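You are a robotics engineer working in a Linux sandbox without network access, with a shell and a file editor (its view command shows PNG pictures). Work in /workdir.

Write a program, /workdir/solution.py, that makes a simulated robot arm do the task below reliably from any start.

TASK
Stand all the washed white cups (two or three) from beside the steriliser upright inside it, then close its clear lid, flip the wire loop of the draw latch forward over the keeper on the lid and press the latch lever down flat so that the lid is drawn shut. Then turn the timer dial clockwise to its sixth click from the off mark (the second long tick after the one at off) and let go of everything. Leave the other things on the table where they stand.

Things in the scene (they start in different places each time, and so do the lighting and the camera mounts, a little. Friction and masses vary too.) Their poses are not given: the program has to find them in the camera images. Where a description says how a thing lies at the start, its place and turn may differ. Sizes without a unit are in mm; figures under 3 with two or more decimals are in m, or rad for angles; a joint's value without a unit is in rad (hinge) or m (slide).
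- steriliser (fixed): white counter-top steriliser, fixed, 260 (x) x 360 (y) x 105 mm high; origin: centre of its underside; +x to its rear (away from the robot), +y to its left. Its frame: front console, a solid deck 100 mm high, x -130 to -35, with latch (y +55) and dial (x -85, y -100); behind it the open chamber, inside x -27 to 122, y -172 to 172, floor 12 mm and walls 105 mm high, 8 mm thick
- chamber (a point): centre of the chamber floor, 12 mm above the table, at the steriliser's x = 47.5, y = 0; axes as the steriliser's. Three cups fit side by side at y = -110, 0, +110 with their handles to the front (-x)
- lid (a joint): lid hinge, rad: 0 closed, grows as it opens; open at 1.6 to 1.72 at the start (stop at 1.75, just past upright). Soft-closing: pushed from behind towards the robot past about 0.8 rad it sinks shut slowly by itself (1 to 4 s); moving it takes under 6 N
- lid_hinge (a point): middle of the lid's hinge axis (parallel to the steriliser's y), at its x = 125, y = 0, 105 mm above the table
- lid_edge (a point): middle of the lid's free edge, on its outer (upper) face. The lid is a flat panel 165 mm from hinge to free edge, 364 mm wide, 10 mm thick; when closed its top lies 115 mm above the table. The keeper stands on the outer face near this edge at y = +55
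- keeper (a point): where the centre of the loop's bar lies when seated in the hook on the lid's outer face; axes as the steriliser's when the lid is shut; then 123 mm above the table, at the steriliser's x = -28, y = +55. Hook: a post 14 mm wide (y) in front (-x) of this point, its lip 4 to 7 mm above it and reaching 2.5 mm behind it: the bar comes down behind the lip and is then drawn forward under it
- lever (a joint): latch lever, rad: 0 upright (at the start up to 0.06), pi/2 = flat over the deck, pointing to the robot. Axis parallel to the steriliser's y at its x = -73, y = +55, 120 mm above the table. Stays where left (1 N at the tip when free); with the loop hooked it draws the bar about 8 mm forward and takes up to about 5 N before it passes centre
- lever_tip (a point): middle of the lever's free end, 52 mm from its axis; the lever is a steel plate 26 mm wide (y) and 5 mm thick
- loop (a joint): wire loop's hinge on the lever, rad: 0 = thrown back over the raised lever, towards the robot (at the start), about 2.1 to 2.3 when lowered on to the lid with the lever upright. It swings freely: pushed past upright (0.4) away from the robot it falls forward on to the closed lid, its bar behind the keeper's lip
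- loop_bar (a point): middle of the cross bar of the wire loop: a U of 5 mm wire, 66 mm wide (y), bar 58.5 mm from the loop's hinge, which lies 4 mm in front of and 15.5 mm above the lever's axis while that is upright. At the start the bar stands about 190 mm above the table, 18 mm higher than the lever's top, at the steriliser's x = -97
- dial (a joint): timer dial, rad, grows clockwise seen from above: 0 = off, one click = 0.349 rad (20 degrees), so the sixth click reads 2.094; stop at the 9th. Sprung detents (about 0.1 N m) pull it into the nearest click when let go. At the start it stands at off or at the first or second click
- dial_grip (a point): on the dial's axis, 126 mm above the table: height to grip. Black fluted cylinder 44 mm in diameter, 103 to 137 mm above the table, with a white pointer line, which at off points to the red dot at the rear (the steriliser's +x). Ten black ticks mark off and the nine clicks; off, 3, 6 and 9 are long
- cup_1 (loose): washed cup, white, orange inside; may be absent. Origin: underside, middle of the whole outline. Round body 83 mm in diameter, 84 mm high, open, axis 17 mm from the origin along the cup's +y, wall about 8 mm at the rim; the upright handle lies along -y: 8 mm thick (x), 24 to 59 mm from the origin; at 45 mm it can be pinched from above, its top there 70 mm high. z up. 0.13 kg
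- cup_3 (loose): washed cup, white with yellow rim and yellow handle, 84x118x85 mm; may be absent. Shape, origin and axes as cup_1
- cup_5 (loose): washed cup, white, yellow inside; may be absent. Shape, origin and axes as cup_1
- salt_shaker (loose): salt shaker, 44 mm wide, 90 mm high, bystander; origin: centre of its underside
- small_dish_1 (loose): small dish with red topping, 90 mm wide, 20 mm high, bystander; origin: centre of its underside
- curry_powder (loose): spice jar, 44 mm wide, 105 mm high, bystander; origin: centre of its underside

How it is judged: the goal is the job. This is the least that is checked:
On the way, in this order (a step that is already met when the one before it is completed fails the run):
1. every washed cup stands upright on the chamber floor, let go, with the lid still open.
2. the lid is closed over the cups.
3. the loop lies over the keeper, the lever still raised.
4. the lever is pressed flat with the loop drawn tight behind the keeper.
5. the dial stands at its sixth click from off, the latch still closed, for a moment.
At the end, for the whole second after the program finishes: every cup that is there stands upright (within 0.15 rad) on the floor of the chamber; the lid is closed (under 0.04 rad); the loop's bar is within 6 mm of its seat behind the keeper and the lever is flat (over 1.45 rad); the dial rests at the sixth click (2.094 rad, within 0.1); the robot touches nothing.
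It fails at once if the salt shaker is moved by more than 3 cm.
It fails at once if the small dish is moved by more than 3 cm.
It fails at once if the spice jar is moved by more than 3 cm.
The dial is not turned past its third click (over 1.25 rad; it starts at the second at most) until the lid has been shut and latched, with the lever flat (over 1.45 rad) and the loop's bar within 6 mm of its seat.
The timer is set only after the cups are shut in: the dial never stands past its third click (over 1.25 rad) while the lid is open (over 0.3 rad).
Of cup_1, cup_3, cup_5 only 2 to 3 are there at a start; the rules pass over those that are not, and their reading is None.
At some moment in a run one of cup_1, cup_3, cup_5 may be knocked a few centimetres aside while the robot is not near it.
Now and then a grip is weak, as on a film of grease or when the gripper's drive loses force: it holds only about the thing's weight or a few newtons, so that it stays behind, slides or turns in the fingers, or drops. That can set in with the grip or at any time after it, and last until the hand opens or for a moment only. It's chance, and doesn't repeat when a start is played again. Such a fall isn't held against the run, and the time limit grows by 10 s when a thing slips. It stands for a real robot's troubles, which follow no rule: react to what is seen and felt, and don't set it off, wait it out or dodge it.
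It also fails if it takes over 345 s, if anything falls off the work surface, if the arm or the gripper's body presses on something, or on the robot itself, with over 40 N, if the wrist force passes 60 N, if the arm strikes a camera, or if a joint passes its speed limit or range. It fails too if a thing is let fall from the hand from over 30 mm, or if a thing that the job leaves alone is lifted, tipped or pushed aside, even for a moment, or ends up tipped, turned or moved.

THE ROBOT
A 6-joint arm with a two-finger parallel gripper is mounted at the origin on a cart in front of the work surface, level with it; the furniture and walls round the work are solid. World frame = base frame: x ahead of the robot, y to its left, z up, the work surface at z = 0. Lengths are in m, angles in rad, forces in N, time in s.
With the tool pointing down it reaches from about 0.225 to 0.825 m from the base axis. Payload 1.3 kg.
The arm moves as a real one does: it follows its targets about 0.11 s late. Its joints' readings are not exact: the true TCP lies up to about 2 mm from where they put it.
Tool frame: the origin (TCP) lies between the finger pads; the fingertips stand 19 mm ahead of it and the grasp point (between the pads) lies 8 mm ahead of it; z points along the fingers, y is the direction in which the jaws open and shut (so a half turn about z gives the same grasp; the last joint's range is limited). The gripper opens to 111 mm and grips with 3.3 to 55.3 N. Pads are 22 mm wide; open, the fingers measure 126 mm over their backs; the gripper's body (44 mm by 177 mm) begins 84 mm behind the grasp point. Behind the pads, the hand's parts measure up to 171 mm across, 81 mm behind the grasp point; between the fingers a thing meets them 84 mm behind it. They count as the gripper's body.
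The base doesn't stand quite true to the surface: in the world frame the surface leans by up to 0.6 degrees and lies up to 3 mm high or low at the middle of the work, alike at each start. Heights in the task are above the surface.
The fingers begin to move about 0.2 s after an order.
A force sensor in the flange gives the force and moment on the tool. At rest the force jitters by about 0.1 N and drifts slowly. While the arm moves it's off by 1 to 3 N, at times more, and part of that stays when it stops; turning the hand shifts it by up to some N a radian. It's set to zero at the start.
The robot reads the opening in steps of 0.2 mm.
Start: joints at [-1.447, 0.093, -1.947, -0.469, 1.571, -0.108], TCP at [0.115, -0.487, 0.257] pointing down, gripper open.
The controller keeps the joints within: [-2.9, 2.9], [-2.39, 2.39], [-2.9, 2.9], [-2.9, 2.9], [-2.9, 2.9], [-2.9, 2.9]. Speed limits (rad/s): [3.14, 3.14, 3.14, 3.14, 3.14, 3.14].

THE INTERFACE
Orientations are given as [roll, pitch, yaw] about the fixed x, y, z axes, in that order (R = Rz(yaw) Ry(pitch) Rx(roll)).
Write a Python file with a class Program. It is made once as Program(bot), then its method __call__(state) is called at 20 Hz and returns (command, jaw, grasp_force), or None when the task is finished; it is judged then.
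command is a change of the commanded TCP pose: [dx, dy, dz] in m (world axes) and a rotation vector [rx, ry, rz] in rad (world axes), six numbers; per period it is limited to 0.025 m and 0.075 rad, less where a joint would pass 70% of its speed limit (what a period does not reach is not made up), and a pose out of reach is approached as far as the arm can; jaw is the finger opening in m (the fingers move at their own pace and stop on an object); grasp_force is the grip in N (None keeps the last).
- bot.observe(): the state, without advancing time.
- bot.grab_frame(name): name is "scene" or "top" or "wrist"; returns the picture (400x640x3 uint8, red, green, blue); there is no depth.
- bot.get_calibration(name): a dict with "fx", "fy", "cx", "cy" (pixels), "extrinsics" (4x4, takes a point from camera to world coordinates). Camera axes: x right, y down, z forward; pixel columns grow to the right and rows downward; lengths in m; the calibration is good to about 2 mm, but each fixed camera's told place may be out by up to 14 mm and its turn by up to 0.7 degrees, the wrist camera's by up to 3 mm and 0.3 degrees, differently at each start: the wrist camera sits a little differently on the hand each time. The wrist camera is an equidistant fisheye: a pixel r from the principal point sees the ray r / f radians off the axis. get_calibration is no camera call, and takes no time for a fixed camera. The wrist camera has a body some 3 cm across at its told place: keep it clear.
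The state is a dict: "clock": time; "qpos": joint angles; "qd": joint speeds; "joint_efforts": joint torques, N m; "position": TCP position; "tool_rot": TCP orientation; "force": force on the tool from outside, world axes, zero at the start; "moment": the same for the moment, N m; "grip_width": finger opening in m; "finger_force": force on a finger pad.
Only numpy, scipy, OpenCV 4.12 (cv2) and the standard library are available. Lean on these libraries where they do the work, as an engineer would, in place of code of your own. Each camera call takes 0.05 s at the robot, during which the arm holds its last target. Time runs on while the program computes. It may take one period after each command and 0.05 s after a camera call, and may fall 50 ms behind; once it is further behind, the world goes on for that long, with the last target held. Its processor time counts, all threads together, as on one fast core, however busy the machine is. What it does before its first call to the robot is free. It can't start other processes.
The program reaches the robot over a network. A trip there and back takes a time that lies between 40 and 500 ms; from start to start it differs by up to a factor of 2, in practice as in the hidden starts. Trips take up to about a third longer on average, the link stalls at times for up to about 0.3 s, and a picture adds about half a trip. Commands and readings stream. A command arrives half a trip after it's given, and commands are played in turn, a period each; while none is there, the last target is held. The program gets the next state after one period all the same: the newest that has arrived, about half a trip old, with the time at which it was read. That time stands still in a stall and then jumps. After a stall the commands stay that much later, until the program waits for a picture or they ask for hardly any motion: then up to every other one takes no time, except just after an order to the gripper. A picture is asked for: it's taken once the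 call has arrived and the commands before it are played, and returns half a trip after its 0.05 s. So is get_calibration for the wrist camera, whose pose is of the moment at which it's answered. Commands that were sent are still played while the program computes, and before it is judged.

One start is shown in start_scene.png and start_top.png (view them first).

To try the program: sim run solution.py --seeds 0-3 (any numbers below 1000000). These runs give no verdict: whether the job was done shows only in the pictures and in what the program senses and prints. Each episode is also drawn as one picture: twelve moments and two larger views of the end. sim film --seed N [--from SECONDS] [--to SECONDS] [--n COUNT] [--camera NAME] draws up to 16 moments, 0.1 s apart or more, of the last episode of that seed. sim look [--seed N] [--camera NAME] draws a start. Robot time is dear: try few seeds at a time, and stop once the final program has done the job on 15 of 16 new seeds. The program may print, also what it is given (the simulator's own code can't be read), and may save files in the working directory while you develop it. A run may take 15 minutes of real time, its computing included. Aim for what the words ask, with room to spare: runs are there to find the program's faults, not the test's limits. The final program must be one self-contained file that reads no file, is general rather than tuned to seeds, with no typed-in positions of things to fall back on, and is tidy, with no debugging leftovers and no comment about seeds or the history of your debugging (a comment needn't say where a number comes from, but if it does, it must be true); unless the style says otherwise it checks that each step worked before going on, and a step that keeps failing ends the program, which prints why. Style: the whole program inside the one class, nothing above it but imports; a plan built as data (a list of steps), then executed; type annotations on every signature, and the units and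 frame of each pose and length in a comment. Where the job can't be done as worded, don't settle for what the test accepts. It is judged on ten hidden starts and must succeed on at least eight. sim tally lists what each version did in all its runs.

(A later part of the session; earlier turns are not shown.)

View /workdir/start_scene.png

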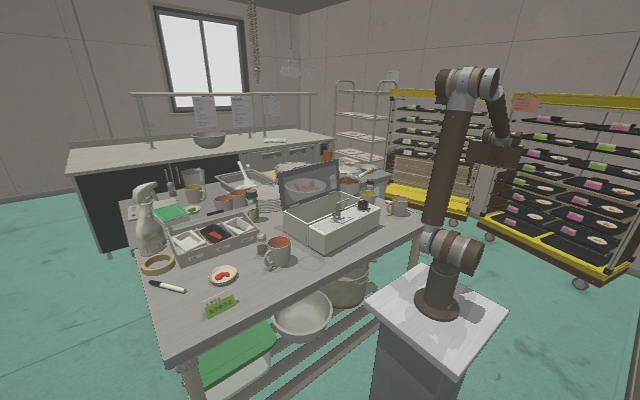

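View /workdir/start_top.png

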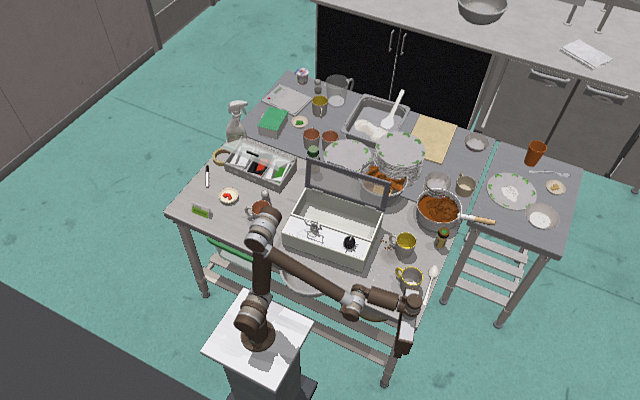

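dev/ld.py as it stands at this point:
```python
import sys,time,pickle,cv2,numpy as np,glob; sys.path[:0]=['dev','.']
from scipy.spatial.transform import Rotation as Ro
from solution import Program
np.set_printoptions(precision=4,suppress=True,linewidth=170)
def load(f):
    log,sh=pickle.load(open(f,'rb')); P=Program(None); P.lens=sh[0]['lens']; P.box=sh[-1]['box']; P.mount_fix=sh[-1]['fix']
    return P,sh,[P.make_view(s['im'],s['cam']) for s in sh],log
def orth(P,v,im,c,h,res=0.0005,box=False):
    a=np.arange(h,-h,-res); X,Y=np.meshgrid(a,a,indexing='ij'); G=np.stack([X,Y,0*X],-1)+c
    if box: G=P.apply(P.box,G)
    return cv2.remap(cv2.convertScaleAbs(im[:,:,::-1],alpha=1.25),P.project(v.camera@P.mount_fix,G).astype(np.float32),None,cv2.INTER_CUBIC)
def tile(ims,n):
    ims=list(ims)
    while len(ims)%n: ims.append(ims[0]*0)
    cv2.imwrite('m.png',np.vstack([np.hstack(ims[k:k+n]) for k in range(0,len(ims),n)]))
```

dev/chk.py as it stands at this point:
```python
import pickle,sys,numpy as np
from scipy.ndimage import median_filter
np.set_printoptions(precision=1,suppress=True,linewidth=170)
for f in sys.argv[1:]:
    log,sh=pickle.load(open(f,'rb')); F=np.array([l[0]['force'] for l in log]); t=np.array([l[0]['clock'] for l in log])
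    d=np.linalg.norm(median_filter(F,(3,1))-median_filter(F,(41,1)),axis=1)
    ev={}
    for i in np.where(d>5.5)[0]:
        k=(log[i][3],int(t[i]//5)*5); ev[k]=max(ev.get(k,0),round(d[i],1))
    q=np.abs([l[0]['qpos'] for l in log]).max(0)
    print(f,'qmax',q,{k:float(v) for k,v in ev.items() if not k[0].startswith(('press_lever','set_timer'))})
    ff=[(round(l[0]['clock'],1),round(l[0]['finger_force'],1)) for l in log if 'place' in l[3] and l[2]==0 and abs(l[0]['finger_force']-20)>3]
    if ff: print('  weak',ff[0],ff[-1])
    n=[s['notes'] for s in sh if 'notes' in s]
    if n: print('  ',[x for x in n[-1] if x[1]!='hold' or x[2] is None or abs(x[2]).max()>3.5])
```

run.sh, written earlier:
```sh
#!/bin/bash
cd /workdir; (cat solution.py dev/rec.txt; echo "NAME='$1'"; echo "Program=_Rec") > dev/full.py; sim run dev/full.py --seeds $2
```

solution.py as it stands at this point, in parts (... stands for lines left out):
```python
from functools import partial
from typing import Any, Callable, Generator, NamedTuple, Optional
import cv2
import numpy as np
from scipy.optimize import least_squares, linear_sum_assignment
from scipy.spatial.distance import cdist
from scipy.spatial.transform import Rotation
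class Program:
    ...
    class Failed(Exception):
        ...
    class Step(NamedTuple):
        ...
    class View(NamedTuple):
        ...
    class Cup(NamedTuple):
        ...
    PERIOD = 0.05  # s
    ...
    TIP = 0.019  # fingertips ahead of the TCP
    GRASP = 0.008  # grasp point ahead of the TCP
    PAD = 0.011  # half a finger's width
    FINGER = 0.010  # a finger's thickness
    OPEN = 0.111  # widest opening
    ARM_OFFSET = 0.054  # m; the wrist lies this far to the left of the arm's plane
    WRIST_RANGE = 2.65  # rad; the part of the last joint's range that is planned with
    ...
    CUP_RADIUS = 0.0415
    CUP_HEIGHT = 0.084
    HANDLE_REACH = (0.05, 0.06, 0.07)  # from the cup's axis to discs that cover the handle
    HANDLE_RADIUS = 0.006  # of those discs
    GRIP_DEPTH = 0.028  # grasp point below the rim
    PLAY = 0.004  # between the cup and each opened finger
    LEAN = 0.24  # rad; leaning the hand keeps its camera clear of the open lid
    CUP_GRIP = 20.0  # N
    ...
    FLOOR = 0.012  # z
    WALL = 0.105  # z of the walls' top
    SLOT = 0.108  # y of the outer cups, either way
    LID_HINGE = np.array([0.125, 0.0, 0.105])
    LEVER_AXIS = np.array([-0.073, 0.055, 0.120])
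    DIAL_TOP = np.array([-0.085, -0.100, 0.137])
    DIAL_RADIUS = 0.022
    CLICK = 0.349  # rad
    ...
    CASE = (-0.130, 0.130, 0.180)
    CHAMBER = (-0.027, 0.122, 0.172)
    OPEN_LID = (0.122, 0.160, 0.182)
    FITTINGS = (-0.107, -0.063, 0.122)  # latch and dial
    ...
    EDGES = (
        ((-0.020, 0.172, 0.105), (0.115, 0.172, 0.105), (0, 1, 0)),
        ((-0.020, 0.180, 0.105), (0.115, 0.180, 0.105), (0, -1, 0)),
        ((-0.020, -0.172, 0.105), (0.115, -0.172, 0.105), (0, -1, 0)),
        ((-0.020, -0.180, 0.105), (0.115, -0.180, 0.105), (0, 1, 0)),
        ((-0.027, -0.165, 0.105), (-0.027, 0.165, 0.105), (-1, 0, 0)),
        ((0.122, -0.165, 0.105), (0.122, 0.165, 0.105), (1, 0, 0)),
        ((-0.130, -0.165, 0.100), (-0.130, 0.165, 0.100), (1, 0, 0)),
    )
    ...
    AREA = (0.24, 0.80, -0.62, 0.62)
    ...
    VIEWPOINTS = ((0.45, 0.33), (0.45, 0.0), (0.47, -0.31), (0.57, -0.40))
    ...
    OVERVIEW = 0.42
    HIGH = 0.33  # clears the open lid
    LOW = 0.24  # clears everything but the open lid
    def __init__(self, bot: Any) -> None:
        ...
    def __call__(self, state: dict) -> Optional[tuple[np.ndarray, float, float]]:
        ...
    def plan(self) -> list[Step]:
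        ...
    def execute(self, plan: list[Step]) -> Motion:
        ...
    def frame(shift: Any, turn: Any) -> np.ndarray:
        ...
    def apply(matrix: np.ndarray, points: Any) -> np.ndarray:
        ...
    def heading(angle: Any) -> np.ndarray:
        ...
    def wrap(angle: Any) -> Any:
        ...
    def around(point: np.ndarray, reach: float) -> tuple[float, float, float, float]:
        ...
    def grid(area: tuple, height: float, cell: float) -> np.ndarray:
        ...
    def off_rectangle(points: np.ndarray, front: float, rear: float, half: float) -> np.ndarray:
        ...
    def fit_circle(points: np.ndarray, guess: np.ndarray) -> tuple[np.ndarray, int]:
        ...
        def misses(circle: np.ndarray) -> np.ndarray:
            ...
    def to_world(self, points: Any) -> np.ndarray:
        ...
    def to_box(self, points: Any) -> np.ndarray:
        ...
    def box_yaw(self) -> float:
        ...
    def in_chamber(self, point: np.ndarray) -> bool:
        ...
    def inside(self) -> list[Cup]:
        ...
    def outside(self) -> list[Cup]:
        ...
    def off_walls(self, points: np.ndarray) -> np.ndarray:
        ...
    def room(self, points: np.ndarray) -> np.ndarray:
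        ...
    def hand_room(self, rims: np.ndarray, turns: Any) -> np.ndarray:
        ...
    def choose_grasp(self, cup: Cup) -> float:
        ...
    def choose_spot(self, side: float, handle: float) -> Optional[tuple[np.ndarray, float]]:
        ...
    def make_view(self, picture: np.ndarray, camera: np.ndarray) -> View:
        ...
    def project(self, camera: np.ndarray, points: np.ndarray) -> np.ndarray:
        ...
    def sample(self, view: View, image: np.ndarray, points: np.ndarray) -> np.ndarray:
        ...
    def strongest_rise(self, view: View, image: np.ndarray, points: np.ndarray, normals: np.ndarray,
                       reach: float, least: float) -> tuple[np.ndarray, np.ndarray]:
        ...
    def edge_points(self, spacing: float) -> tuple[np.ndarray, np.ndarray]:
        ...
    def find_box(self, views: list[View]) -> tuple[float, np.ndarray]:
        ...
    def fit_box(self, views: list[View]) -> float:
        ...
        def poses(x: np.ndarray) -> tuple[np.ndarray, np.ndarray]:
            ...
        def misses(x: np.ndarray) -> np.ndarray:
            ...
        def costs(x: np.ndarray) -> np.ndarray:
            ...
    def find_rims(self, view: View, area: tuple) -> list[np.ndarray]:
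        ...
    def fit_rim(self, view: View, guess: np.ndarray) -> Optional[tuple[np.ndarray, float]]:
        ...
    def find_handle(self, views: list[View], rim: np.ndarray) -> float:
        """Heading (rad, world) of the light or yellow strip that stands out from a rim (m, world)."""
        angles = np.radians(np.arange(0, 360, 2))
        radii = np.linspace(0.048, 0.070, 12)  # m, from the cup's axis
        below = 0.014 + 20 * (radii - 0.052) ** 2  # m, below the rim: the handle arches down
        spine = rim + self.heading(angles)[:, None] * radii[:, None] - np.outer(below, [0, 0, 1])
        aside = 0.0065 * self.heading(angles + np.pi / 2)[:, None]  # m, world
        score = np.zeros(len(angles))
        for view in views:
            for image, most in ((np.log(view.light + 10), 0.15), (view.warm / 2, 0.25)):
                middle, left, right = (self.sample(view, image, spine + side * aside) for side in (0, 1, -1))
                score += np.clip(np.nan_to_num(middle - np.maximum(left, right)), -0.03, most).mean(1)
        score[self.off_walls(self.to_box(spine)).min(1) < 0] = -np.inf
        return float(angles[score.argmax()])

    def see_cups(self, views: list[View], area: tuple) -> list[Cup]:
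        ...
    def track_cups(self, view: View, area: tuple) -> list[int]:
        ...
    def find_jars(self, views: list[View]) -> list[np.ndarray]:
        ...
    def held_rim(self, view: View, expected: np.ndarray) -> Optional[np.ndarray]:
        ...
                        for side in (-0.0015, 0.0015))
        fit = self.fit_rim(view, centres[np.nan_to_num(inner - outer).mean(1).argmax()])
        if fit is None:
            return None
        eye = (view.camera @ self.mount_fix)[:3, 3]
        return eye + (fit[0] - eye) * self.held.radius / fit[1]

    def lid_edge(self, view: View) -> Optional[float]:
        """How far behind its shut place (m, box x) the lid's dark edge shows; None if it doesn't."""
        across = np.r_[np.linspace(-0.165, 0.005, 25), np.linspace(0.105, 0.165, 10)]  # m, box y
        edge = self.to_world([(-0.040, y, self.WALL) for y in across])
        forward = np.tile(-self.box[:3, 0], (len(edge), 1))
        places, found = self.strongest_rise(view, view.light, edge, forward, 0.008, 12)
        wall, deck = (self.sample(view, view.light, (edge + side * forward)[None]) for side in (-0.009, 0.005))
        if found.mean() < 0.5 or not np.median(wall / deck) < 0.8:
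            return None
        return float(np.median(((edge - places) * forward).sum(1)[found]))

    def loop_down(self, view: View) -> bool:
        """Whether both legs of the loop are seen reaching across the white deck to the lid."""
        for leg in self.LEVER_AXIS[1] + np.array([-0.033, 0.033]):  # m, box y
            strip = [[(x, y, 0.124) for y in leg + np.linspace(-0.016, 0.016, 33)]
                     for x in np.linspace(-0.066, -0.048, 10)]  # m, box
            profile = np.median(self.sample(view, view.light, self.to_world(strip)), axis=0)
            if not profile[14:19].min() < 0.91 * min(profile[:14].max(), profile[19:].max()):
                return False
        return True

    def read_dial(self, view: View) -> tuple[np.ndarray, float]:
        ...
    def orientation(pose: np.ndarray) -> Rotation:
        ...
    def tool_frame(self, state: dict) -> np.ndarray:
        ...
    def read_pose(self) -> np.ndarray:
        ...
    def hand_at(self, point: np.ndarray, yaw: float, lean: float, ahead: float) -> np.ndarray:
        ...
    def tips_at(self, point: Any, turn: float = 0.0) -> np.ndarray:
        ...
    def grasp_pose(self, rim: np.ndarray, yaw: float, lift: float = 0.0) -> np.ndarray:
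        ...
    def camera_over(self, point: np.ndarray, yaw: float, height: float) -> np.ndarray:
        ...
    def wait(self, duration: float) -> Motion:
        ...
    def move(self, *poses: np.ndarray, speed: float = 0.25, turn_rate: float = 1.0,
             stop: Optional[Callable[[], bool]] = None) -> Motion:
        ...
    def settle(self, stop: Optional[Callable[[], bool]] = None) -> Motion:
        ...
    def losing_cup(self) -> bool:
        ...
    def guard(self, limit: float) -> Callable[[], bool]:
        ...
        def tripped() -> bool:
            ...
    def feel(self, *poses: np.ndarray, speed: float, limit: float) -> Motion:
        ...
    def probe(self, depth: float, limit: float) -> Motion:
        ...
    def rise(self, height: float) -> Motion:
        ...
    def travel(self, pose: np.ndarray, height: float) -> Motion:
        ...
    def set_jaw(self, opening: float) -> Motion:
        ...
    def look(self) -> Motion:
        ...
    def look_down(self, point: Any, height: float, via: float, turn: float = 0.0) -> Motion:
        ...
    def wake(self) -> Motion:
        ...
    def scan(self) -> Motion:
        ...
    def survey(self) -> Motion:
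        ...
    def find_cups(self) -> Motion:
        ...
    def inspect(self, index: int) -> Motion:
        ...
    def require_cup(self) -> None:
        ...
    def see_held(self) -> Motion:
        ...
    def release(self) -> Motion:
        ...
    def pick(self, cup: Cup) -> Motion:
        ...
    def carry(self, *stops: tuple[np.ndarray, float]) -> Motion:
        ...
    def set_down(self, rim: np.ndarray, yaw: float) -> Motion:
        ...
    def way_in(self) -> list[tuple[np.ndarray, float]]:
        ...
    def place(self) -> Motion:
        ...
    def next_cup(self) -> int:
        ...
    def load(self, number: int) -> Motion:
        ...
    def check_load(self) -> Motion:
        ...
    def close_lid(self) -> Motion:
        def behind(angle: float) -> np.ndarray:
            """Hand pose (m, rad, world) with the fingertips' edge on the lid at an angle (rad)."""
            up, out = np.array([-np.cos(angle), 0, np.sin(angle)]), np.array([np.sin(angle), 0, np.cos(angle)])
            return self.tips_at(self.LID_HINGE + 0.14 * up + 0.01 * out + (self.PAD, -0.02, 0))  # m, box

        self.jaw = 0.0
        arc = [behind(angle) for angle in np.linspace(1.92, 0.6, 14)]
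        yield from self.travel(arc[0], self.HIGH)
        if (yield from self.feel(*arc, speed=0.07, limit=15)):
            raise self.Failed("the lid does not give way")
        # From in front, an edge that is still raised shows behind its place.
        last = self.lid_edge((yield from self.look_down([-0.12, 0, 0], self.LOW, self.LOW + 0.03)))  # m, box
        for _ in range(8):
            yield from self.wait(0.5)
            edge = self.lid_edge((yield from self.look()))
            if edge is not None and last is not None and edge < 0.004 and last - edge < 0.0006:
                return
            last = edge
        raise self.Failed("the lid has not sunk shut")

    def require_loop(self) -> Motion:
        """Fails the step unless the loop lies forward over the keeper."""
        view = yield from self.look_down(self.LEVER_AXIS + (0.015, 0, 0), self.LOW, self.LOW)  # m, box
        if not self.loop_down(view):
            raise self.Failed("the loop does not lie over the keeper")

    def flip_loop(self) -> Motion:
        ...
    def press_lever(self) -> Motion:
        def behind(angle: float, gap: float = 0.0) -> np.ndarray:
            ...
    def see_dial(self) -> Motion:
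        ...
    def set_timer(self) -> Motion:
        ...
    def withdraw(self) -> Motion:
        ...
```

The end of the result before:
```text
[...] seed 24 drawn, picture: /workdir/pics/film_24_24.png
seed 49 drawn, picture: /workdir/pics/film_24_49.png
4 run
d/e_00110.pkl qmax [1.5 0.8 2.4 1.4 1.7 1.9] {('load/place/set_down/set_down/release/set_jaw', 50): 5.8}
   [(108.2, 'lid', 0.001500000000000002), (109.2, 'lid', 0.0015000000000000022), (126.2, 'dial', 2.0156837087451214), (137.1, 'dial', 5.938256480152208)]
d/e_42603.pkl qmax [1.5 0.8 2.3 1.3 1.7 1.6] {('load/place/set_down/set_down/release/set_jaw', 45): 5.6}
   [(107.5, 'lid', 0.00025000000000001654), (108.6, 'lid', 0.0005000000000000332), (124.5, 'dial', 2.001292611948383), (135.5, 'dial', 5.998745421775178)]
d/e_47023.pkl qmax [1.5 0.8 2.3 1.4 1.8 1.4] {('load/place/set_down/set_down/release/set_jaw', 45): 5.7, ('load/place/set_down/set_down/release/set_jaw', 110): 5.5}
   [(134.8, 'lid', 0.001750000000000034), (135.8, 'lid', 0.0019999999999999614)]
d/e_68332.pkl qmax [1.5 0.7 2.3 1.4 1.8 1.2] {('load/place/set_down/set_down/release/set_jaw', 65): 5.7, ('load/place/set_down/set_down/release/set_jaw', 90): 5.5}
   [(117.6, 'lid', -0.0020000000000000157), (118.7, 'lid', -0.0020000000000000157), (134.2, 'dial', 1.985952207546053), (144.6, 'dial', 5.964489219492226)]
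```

```bash
cd /workdir; cat > dev/t10.py <<'E'
from ld import *
o=[]
P,sh,V,log=load('d/e_47023.pkl')
for i in range(len(sh)-4,len(sh)): o.append(orth(P,V[i],sh[i]['im'],np.array([-0.07,0.055,0.124]),0.072,0.0004,True)[:360,:360])
i=len(sh)-1
for leg in P.LEVER_AXIS[1]+np.array([-0.033,0.033]):
    print(np.median(P.sample(V[i],V[i].light,P.to_world([[(x,y,0.124) for y in leg+np.linspace(-.016,.016,33)] for x in np.linspace(-.066,-.048,10)])),axis=0).round())
P,sh,V,log=load('d/e_42603.pkl'); print([(i,s['who']) for i,s in enumerate(sh)])
for i in (6,7,12,13): o.append(orth(P,V[i],sh[i]['im'],np.r_[V[i].camera[:2,3],0.07],0.09)[:360,:360])
P,sh,V,log=load('d/e_68332.pkl')
for i in (6,7,8,9): o.append(orth(P,V[i],sh[i]['im'],np.r_[V[6].camera[:2,3],0.08],0.135,0.00075)[:360,:360])
tile(o,4)
E
python3 dev/t10.py
```

View /workdir/m.png

```text
[145. 146. 146. 146. 147. 146. 146. 146. 146. 147. 146. 145. 145. 146. 148. 144. 127. 106. 102. 123. 142. 146. 147. 147. 147. 147. 147. 145. 144. 125.  97.  83.  80.]
[ 91.  87.  91.  99.  99.  96.  93.  92.  98.  99.  96.  94.  96. 117. 142. 145. 130. 111. 114. 131. 143. 144. 143. 139. 125. 101.  83.  79.  79.  80.  97. 120. 137.]
[(0, 'scan'), (1, 'scan'), (2, 'scan'), (3, 'scan'), (4, 'look_down'), (5, 'look_down'), (6, 'inspect'), (7, 'inspect'), (8, 'pick'), (9, 'see_held'), (10, 'see_held'), (11, 'look_down'), (12, 'inspect'), (13, 'inspect'), (14, 'pick'), (15, 'see_held'), (16, 'see_held'), (17, 'see_held'), (18, 'look_down'), (19, 'scan'), (20, 'scan'), (21, 'scan'), (22, 'scan'), (23, 'look_down'), (24, 'close_lid'), (25, 'look_down'), (26, 'look_down'), (27, 'look_down'), (28, 'look_down')]
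```

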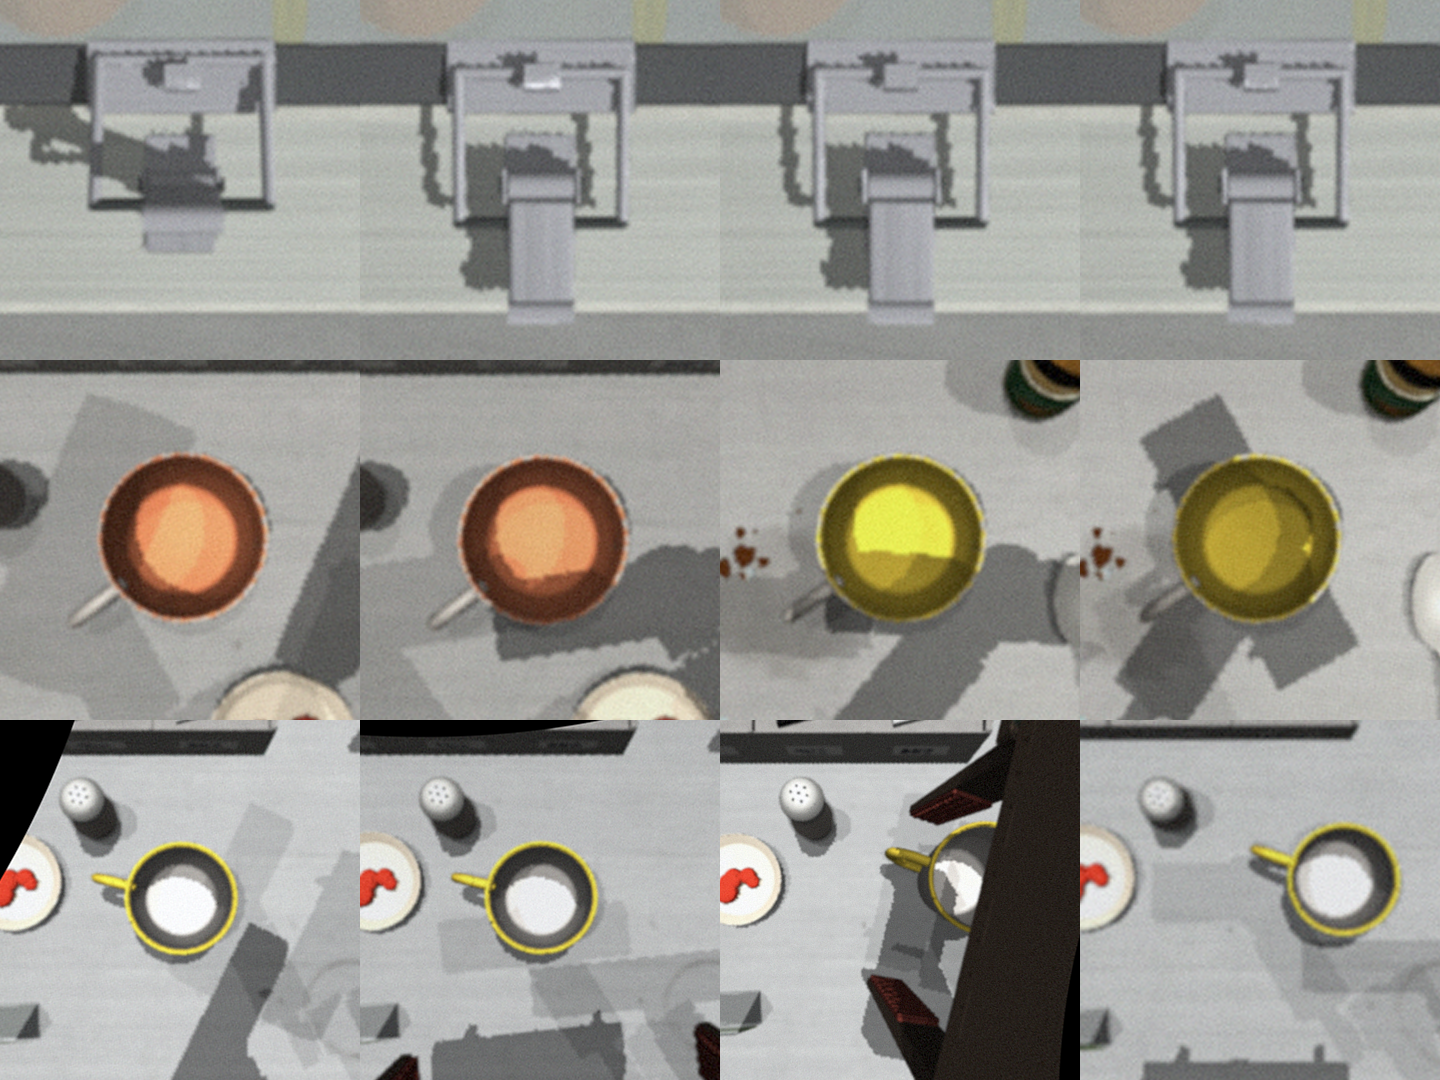

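```bash
cd /workdir; python3 - <<'E'
s=open('solution.py').read()
def rep(a,b):
    global s
    assert s.count(a)==1, a
    s=s.replace(a,b)
rep('''            strip = [[(x, y, 0.124) for y in leg + np.linspace(-0.016, 0.016, 33)]''','''            strip = [[(x, y, 0.124) for y in leg + np.linspace(-0.005, 0.005, 21)]''')
rep('''            if not profile[14:19].min() < 0.91 * min(profile[:14].max(), profile[19:].max()):
''','''            if not profile.min() < 0.9 * profile.max():
''')
rep('''        """Heading (rad, world) of the light or yellow strip that stands out from a rim (m, world)."""
''','''        """Heading (rad, world) of the handle of the cup with this rim (m, world).

        From above it is a light or yellow strip, and its root a grey fleck on a coloured inside.
        """
''')
rep('''        score[self.off_walls(self.to_box(spine))''','''            wall = self.sample(view, view.warm, root)
            fleck = np.minimum(np.roll(wall, 4, 0), np.roll(wall, -4, 0)) - wall
            score += 0.5 * np.clip(np.nan_to_num(fleck).max(1) - 0.05, 0, 0.3)
        score[self.off_walls(self.to_box(spine))''')
rep('''        score = np.zeros(len(angles))
''','''        root = rim + self.heading(angles)[:, None] * np.linspace(0.036, 0.038, 3)[:, None] - (0, 0, 0.014)  # m, world
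        score = np.zeros(len(angles))
''')
open('solution.py','w').write(s)
E
cat > dev/t11.py <<'E'
from ld import *
import re,solution
src=open('solution.py').read().replace("        return float(angles[score.argmax()])","        self.dbg=score\n        return float(angles[score.argmax()])").replace("            if not profile.min() < 0.9 * profile.max():\n                return False","            self.lp.append(round(float(profile.min()/profile.max()),2))")
ns={}; exec(src,ns); import ld; ld.Program=ns['Program']
o=[]; neg=[];pos=[]
for f in sorted(glob.glob('d/[abcef]_*')+glob.glob('d/i*')):
    P,sh,V,log=load(f); r=[]
    for i in range(len(sh)-1):
        if sh[i]['who']==sh[i+1]['who']=='inspect' and (i+2==len(sh) or sh[i+2]['who']!='inspect'):
            c=P.see_cups([V[i+1]],P.around(V[i+1].camera[:3,3],0.06))
            if not c: continue
            rim=c[0].rim; h=P.find_handle(V[i:i+2],rim); d=P.dbg; far=np.abs(P.wrap(np.radians(np.arange(0,360,2))-h))>0.3
            r.append('%.2f/%.2f'%(d.max(),d[far].max()))
            im=orth(P,V[i],sh[i]['im'],rim-(0,0,.014),0.09,0.001)[:180,:180].copy(); cv2.circle(im,(int(90-84*np.sin(h)),int(90-84*np.cos(h))),3,(0,0,255),-1); o.append(im)
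    print(f,r)
    T=[l[0]['clock'] for l in log]
    for s,v in zip(sh,V):
        ph=log[max(0,np.searchsorted(T,s['st']['clock']-0.6)-1)][3]
        if 'close_lid' in ph or 'loop' in ph: P.lp=[]; P.loop_down(v); (neg if 'close_lid' in ph else pos).append(max(P.lp))
print('neg',sorted(neg)); print('pos',sorted(pos))
tile(o,10)
E
python3 dev/t11.py
```

View /workdir/m.png

```text
d/a_57829.pkl ['0.63/0.03', '0.51/0.15', '0.44/0.07']
d/a_59990.pkl ['0.55/0.03', '0.54/0.03']
d/b_07016.pkl ['0.60/0.02', '0.54/0.04', '0.56/0.02']
d/b_22312.pkl ['0.47/0.03', '0.45/0.08']
d/b_23705.pkl ['0.45/0.01', '0.54/0.06']
d/b_50040.pkl ['0.57/0.05', '0.47/0.16', '0.47/0.03']
d/b_67011.pkl ['0.56/0.05', '0.68/0.02', '0.55/0.04']
d/b_81131.pkl ['0.60/0.02', '0.61/0.09', '0.45/0.12']
d/c_17270.pkl ['0.62/0.07', '0.64/0.03', '0.61/0.07', '0.54/0.02']
d/c_23168.pkl ['0.53/0.01', '0.54/0.07', '0.58/0.01']
d/c_23705.pkl ['0.46/0.01', '0.58/0.03']
d/c_50040.pkl ['0.59/0.07', '0.48/0.16', '0.47/0.03']
d/c_63117.pkl ['0.51/0.02', '0.42/0.05']
d/c_86688.pkl ['0.63/0.02', '0.64/0.15', '0.62/0.05']
d/e_00110.pkl ['0.66/0.03', '0.46/0.02']
d/e_42603.pkl ['0.58/0.06', '0.33/0.07']
d/e_47023.pkl ['0.63/0.05', '0.56/0.12', '0.78/0.03']
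d/e_68332.pkl ['0.48/0.02', '0.53/0.13', '0.50/0.01']
d/iA_86688.pkl ['0.64/0.02', '0.64/0.12', '0.63/0.05']
d/iB_23168.pkl ['0.53/0.01', '0.54/0.07', '0.56/0.01', '0.48/0.04', '0.57/0.01']
neg [0.98, 0.98, 0.99, 0.99, 0.99, 0.99, 0.99, 0.99, 0.99, 0.99, 0.99, 0.99, 0.99, 0.99, 0.99, 0.99, 0.99, 0.99, 0.99, 0.99, 0.99, 0.99, 0.99, 0.99, 0.99, 0.99, 0.99, 0.99, 0.99, 0.99, 0.99, 0.99, 0.99, 0.99, 1.0, 1.0]
pos [0.37, 0.44, 0.48, 0.54, 0.55, 0.56, 0.57, 0.58, 0.61, 0.61, 0.62, 0.62, 0.64, 0.64, 0.65, 0.65, 0.66, 0.66, 0.66, 0.67, 0.68, 0.69, 0.69, 0.7, 0.7, 0.7, 0.71, 0.71, 0.72, 0.73, 0.74, 0.75, 0.75, 0.75, 0.76, 0.76, 0.8, 0.9]
```

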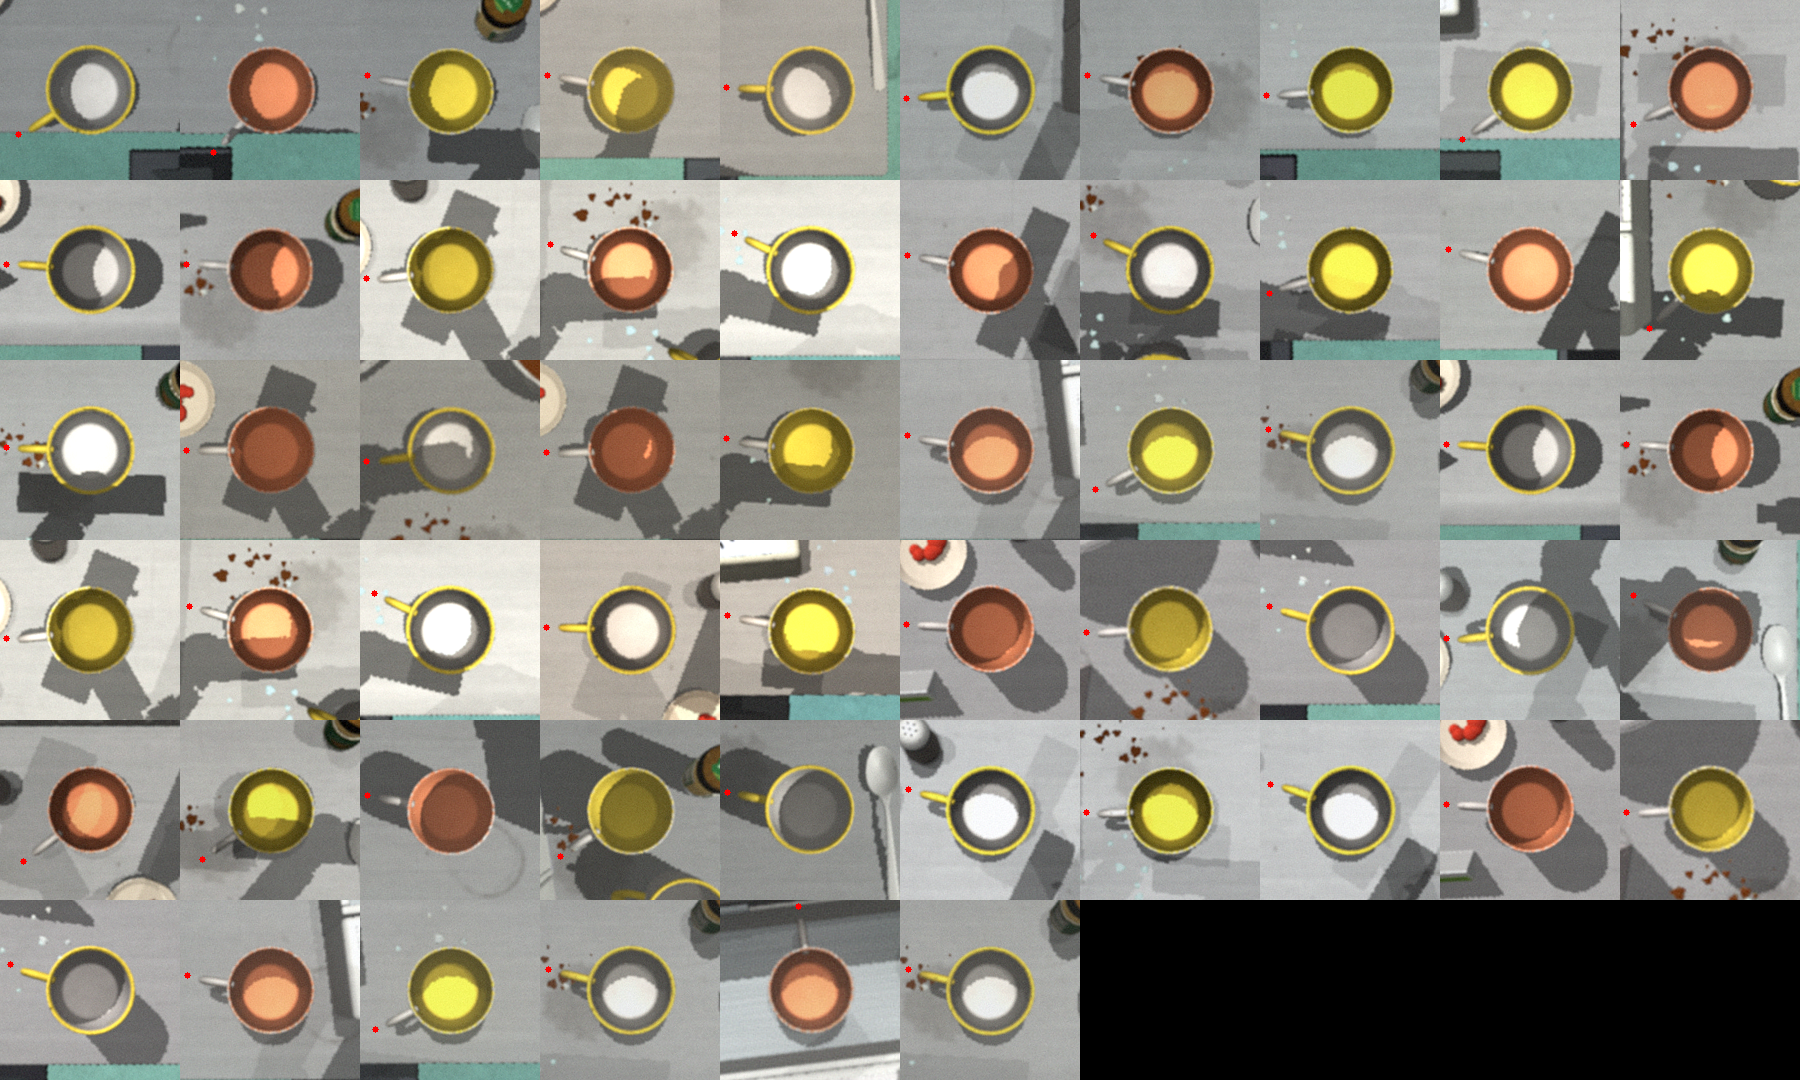

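```bash
cd /workdir; cat > dev/t12.py <<'E'
from ld import *
for f in sorted(glob.glob('d/[abce]_*')):
    P,sh,V,log=load(f); T=[l[0]['clock'] for l in log]; r=[]
    for i,(s,v) in enumerate(zip(sh,V)):
        ph=log[max(0,np.searchsorted(T,s['st']['clock']-0.6)-1)][3]
        if 'close_lid' in ph or ('load' in ph and s['who'] in('place','look_down','see_chamber')):
            across=np.r_[np.linspace(-0.15,0.005,25),np.linspace(0.105,0.15,10)]
            e=P.to_world([(-0.015,y,0.115) for y in across]); n=np.tile(P.box[:3,0],(35,1))
            pl,fo=P.strongest_rise(v,v.light,e,n,0.006,10)
            fr,pa=(P.sample(v,v.light,(e+k*n)[None]) for k in (-0.015,0.006))
            r.append('%s %.2f %.1f %.2f'%('L' if 'close' in ph else 'o',fo.mean(),np.median(((pl-e)*n).sum(1)[fo])*1e3 if fo.any() else 0,np.median(fr/pa)))
    print(f,r)
E
python3 dev/t12.py
```

```text
d/a_57829.pkl ['o 0.77 1.0 0.64', 'o 0.77 1.0 0.65', 'o 0.80 1.0 0.65', 'L 0.66 0.3 nan', 'L 0.66 0.3 nan']
d/a_59990.pkl ['o 0.66 -0.7 1.52', 'o 0.66 -0.7 1.57', 'L 0.66 -0.2 nan', 'L 0.66 -0.2 nan']
d/b_07016.pkl ['o 0.83 -1.0 1.16', 'o 0.83 -1.0 1.17', 'o 0.83 -0.7 1.18', 'L 1.00 1.3 0.68', 'L 1.00 0.7 0.68']
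d/b_22312.pkl ['o 0.80 -2.7 1.33', 'o 0.80 -2.9 1.34', 'L 1.00 -2.5 0.65', 'L 1.00 -2.2 0.65']
d/b_23705.pkl ['o 0.54 2.0 1.36', 'o 0.54 1.8 1.36', 'L 1.00 1.0 0.56', 'L 1.00 0.0 0.56']
d/b_50040.pkl ['o 0.80 4.2 1.49', 'o 0.86 4.2 1.40', 'o 0.83 4.2 1.46', 'L 1.00 2.0 0.66', 'L 1.00 0.7 0.66']
d/b_67011.pkl ['o 0.60 2.7 1.39', 'o 0.60 2.7 1.38', 'o 0.60 3.0 1.41', 'L 1.00 1.8 0.59', 'L 1.00 0.7 0.59']
d/b_81131.pkl ['o 0.46 3.2 1.46', 'o 0.49 3.0 1.48', 'o 0.49 3.2 1.47', 'L 1.00 0.7 0.68', 'L 1.00 0.5 0.68']
d/c_17270.pkl ['o 0.17 5.7 1.89', 'o 0.14 5.7 1.96', 'o 0.11 5.5 1.91', 'L 1.00 -0.2 0.65', 'L 1.00 -0.2 0.65']
d/c_23168.pkl ['o 0.83 -0.8 1.26', 'o 0.83 -1.0 1.27', 'o 0.83 -1.0 1.28', 'L 1.00 0.2 0.73', 'L 1.00 0.2 0.73']
d/c_23705.pkl ['o 0.49 2.0 1.37', 'o 0.49 2.0 1.37', 'L 1.00 0.0 0.56', 'L 1.00 0.0 0.55']
d/c_50040.pkl ['o 0.69 4.5 1.42', 'o 0.83 4.5 1.46', 'o 0.77 4.2 1.45', 'L 1.00 2.3 0.65', 'L 1.00 0.8 0.66']
d/c_63117.pkl ['o 0.80 2.8 1.10', 'o 0.80 2.5 1.09', 'L 1.00 1.0 0.73', 'L 1.00 0.8 0.73']
d/c_86688.pkl ['o 0.66 -0.5 1.39', 'o 0.54 -0.3 1.70', 'o 0.46 -0.8 2.11', 'L 1.00 -0.5 0.50', 'L 1.00 -0.8 0.50']
d/e_00110.pkl ['o 0.03 -1.0 2.35', 'o 0.06 -0.6 2.36', 'L 1.00 0.8 0.66', 'L 1.00 0.8 0.66']
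d/e_42603.pkl ['o 0.34 4.9 1.40', 'o 0.31 4.7 1.39', 'L 1.00 0.0 0.58', 'L 1.00 0.0 0.58']
d/e_47023.pkl ['o 0.00 0.0 2.27', 'o 0.00 0.0 2.26', 'o 0.03 5.8 2.28', 'L 1.00 1.2 0.57', 'L 1.00 1.2 0.56']
d/e_68332.pkl ['o 0.83 -2.0 1.08', 'o 0.83 -1.5 1.08', 'L 1.00 0.8 0.79', 'L 1.00 0.8 0.79']
```

```bash
cd /workdir; python3 - <<'E'
s=open('solution.py').read()
def rep(a,b):
    global s
    assert s.count(a)==1, a
    s=s.replace(a,b)
a=s.index("    def lid_edge(self"); b=s.index("    def loop_down")
s=s[:a]+'''    def lid_edge(self, view: View) -> Optional[float]:
        """How far behind its shut place (m, box x) the front edge of the lid's pane shows.

        Returns None if the dark frame and the lighter pane are not seen to meet there.
        """
        across = np.r_[np.linspace(-0.15, 0.005, 25), np.linspace(0.105, 0.15, 10)]  # m, box y
        edge = self.to_world([(-0.015, y, 0.115) for y in across])  # m, box
        back = np.tile(self.box[:3, 0], (len(edge), 1))
        places, found = self.strongest_rise(view, view.light, edge, back, 0.006, 8)
        frame, pane = (self.sample(view, view.light, (edge + side * back)[None]) for side in (-0.012, 0.006))
        if found.mean() < 0.7 or not np.median(frame / pane) < 0.93:
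            return None
        return float(np.median(((places - edge) * back).sum(1)[found]))

'''+s[b:]
rep("self.look_down([-0.12, 0, 0], self.LOW","self.look_down([-0.11, 0, 0], self.LOW")
rep("edge < 0.004 and last - edge < 0.0006","edge < 0.003 and last - edge < 0.0006")
rep("profile.min() < 0.9 * profile.max()","profile.min() < 0.94 * profile.max()")
rep('''        view = yield from self.look_down(self.LEVER_AXIS + (0.015, 0, 0), self.LOW, self.LOW)  # m, box
        if not self.loop_down(view):
            raise self.Failed("the loop does not lie over the keeper")
''','''        # The wire can look as white as the deck, but not from every side.
        for aside in (0.0, -0.04, 0.04):  # m, box y
            if self.loop_down((yield from self.look_down(self.LEVER_AXIS + (0.015, aside, 0), self.LOW, self.LOW))):
                return
        raise self.Failed("the loop does not lie over the keeper")
''')
open('solution.py','w').write(s)
E
cat > dev/by.py <<'E'
from ld import *
for f in sys.argv[1:]:
    P,sh,V,log=load(f); sc=[i for i,s in enumerate(sh) if s['who']=='scan']
    def views(ix): return sorted([V[i] for i in ix],key=lambda v:-v.camera[1,3])[:3]
    r=[]
    for ix in (sc[:4],sc[-4:]):
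        v=views(ix); P.cups=P.see_cups(v,P.AREA); P.jars=[]; j=P.find_jars(v)
        k=[i for i in ix if V[i] is v[0]][0]; g=P.grid((.3,.62,.2,.6),P.box[2,3]+0.02,0.001)
        im=cv2.remap(sh[k]['im'],P.project(v[0].camera@P.mount_fix,g).astype(np.float32),None,cv2.INTER_LINEAR).astype(float)
        m=(im[...,0]>2.3*im[...,1])&(im[...,0]>60)&(im[...,1]<1.35*im[...,2]); r.append(np.array([j[0][:2],j[1][:2],np.median(g[m],0)[:2]]))
    print(f,'jar/shaker/dish moved mm',(np.linalg.norm(r[0]-r[1],axis=1)*1e3).round(1))
E
md5sum solution.py; dev/run.sh f 100-103; python3 dev/chk.py d/f_*.pkl; python3 dev/by.py d/f_*.pkl
```

```text
009e59c7e662df6f37638232e9e623ed  solution.py
seed 100: ran (130.43 s, 1.73 s of it while the program computed)
  peaks (forces smoothed over 0.04 s; joint_speed as a share of its limit): {'wrist_N': 16.07, 'joint_speed': 0.38}
  printed:
    27 grasp [-0.1567  0.2445] handle 1.15 yaw 1.15 gap 0.026
    38 spot [0.031 0.108] 0.0
    54 grasp [ 0.0426 -0.381 ] handle 1.08 yaw -2.06 gap 0.048
    69 spot [ 0.061 -0.108] 0.0
    final [array([0.0324, 0.1094]), array([ 0.0609, -0.1093])] box [ 0.5432 -0.0258 -0.0045] -0.04 jars [array([ 0.694, -0.438]), array([0.558, 0.386]), array([0.644, 0.334])]
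    Done after 129 s: 2 cups shut in, timer set.
    tag 22955
seed 101: ran (192.41 s, 3.25 s of it while the program computed)
  peaks (forces smoothed over 0.04 s; joint_speed as a share of its limit): {'wrist_N': 18.43, 'joint_speed': 0.39}
  printed:
    28 grasp [-0.0165  0.2959] handle 0.98 yaw 0.98 gap 0.066
    31 s: try 1 to load the first cup: the cup has moved.
    46 grasp [-0.0957 -0.3083] handle 2.16 yaw -0.98 gap 0.057
    56 spot [ 0.061 -0.108] 0.0
    72 grasp [-0.0586  0.282 ] handle 1.01 yaw 1.01 gap 0.054
    83 s: try 1 to load the second cup: the grip on the cup is weak.
    91 grasp [ 0.053  -0.3187] handle 1.88 yaw -1.26 gap 0.068
    107 spot [0.061 0.108] 0.0
    121 grasp [-0.055   0.2845] handle 1.12 yaw 1.12 gap 0.060
    134 spot [ 0.031 -0.   ] 0.0
    final [array([0.0319, 0.001 ]), array([ 0.0628, -0.1061]), array([0.0606, 0.1088])] box [ 0.5385  0.0345 -0.0041] 0.09 jars [array([ 0.642, -0.442]), array([0.558, 0.534]), array([0.644, 0.334])]
    Done after 191 s: 3 cups shut in, timer set.
    tag 52392
seed 102: ran (152.97 s, 3.27 s of it while the program computed)
  peaks (forces smoothed over 0.04 s; joint_speed as a share of its limit): {'wrist_N': 16.65, 'joint_speed': 0.38}
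  printed:
    27 grasp [-0.139  0.302] handle 1.15 yaw 1.15 gap 0.088
    38 spot [0.031 0.108] 0.0
    54 grasp [-0.0222 -0.3158] handle 1.71 yaw -1.43 gap 0.048
    65 spot [ 0.061 -0.108] 0.0
    80 grasp [ 0.1205 -0.2878] handle 1.88 yaw -1.26 gap 0.025
    93 spot [0.061 0.   ] 0.0
    final [array([ 0.0596, -0.0009]), array([0.0299, 0.1074]), array([ 0.0594, -0.1104])] box [ 0.5316  0.0029 -0.0052] -0.14 jars [array([ 0.696, -0.462]), array([0.556, 0.41 ]), array([0.658, 0.268])]
    Done after 152 s: 3 cups shut in, timer set.
    tag 23578
seed 103: ran (157.96 s, 2.65 s of it while the program computed)
  peaks (forces smoothed over 0.04 s; joint_speed as a share of its limit): {'wrist_N': 15.47, 'joint_speed': 0.36}
  printed:
    27 grasp [-0.1605  0.3122] handle 1.61 yaw 1.61 gap 0.047
    40 spot [0.031 0.108] 0.0
    56 grasp [-0.0438 -0.3055] handle 2.30 yaw -0.84 gap 0.073
    68 spot [ 0.061 -0.108] 0.0
    84 grasp [ 0.0872 -0.4559] handle 1.36 yaw -1.38 gap 0.021
    99 spot [0.061 0.   ] 0.0
    final [array([0.0599, 0.0004]), array([ 0.0617, -0.1077]), array([0.0314, 0.1121])] box [ 0.5387  0.0418 -0.0048] -0.05 jars [array([ 0.682, -0.454]), array([0.546, 0.38 ]), array([0.518, 0.336])]
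    Done after 156 s: 3 cups shut in, timer set.
    tag 78520
seed 100 drawn, picture: /workdir/pics/film_28_100.png
seed 101 drawn, picture: /workdir/pics/film_28_101.png
seed 102 drawn, picture: /workdir/pics/film_28_102.png
seed 103 drawn, picture: /workdir/pics/film_28_103.png
4 run
d/f_22955.pkl qmax [1.5 0.8 2.5 1.6 1.7 1.4] {}
   [(97.2, 'lid', 0.0029999999999999723), (98.2, 'lid', 0.00025000000000002527), (99.2, 'lid', 0.00025000000000002527), (114.9, 'dial', 0.00668628198843127), (127.1, 'dial', 5.930113031885789)]
d/f_23578.pkl qmax [1.5 0.8 2.4 1.4 1.7 1.1] {('load/place/set_down/set_down/release/set_jaw', 40): 6.3, ('load/place/set_down/set_down/release/set_jaw', 70): 6.5, ('load/place/set_down/set_down/release/set_jaw', 95): 6.0}
   [(120.9, 'lid', 0.001999999999999967), (121.9, 'lid', -0.0005000000000000467), (122.8, 'lid', -0.0005000000000000467), (138.5, 'dial', 0.9636636614727409), (149.6, 'dial', 5.953114637146109)]
d/f_52392.pkl qmax [1.5 0.8 2.3 1.5 1.7 1.2] {('load/place/set_down/set_down/release/set_jaw', 60): 5.7, ('load/pick/release/set_jaw', 80): 6.5, ('load/place/set_down/set_down/release/set_jaw', 110): 5.7, ('load/place/set_down/set_down/release/set_jaw', 135): 5.7, ('load/place/set_down/set_down/release/set_jaw', 140): 5.7}
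   [(79.5, 'hold', array([ 2.1,  3. , -9.9]), 0.080598, 20.0), (161.4, 'lid', 0.001999999999999983), (162.3, 'lid', 0.0010000000000000456), (163.2, 'lid', 0.0010000000000000456), (178.2, 'dial', 1.0381691528597634), (189.0, 'dial', 5.946962723446528)]
d/f_78520.pkl qmax [1.5 0.9 2.4 1.5 1.8 1.1] {('load/place/set_down/set_down/release/set_jaw', 45): 6.1, ('load/place/set_down/set_down/release/set_jaw', 70): 5.8}
   [(126.6, 'lid', 0.00200000000000005), (127.6, 'lid', 0.0007499999999999906), (128.5, 'lid', 0.0007499999999999909), (144.2, 'dial', 1.9820680302735696), (154.5, 'dial', 5.977086090580672)]
d/f_22955.pkl jar/shaker/dish moved mm [0. 0. 0.]
d/f_23578.pkl jar/shaker/dish moved mm [2. 0. 3.]
d/f_52392.pkl jar/shaker/dish moved mm [0.  0.  2.5]
d/f_78520.pkl jar/shaker/dish moved mm [2. 0. 1.]
```

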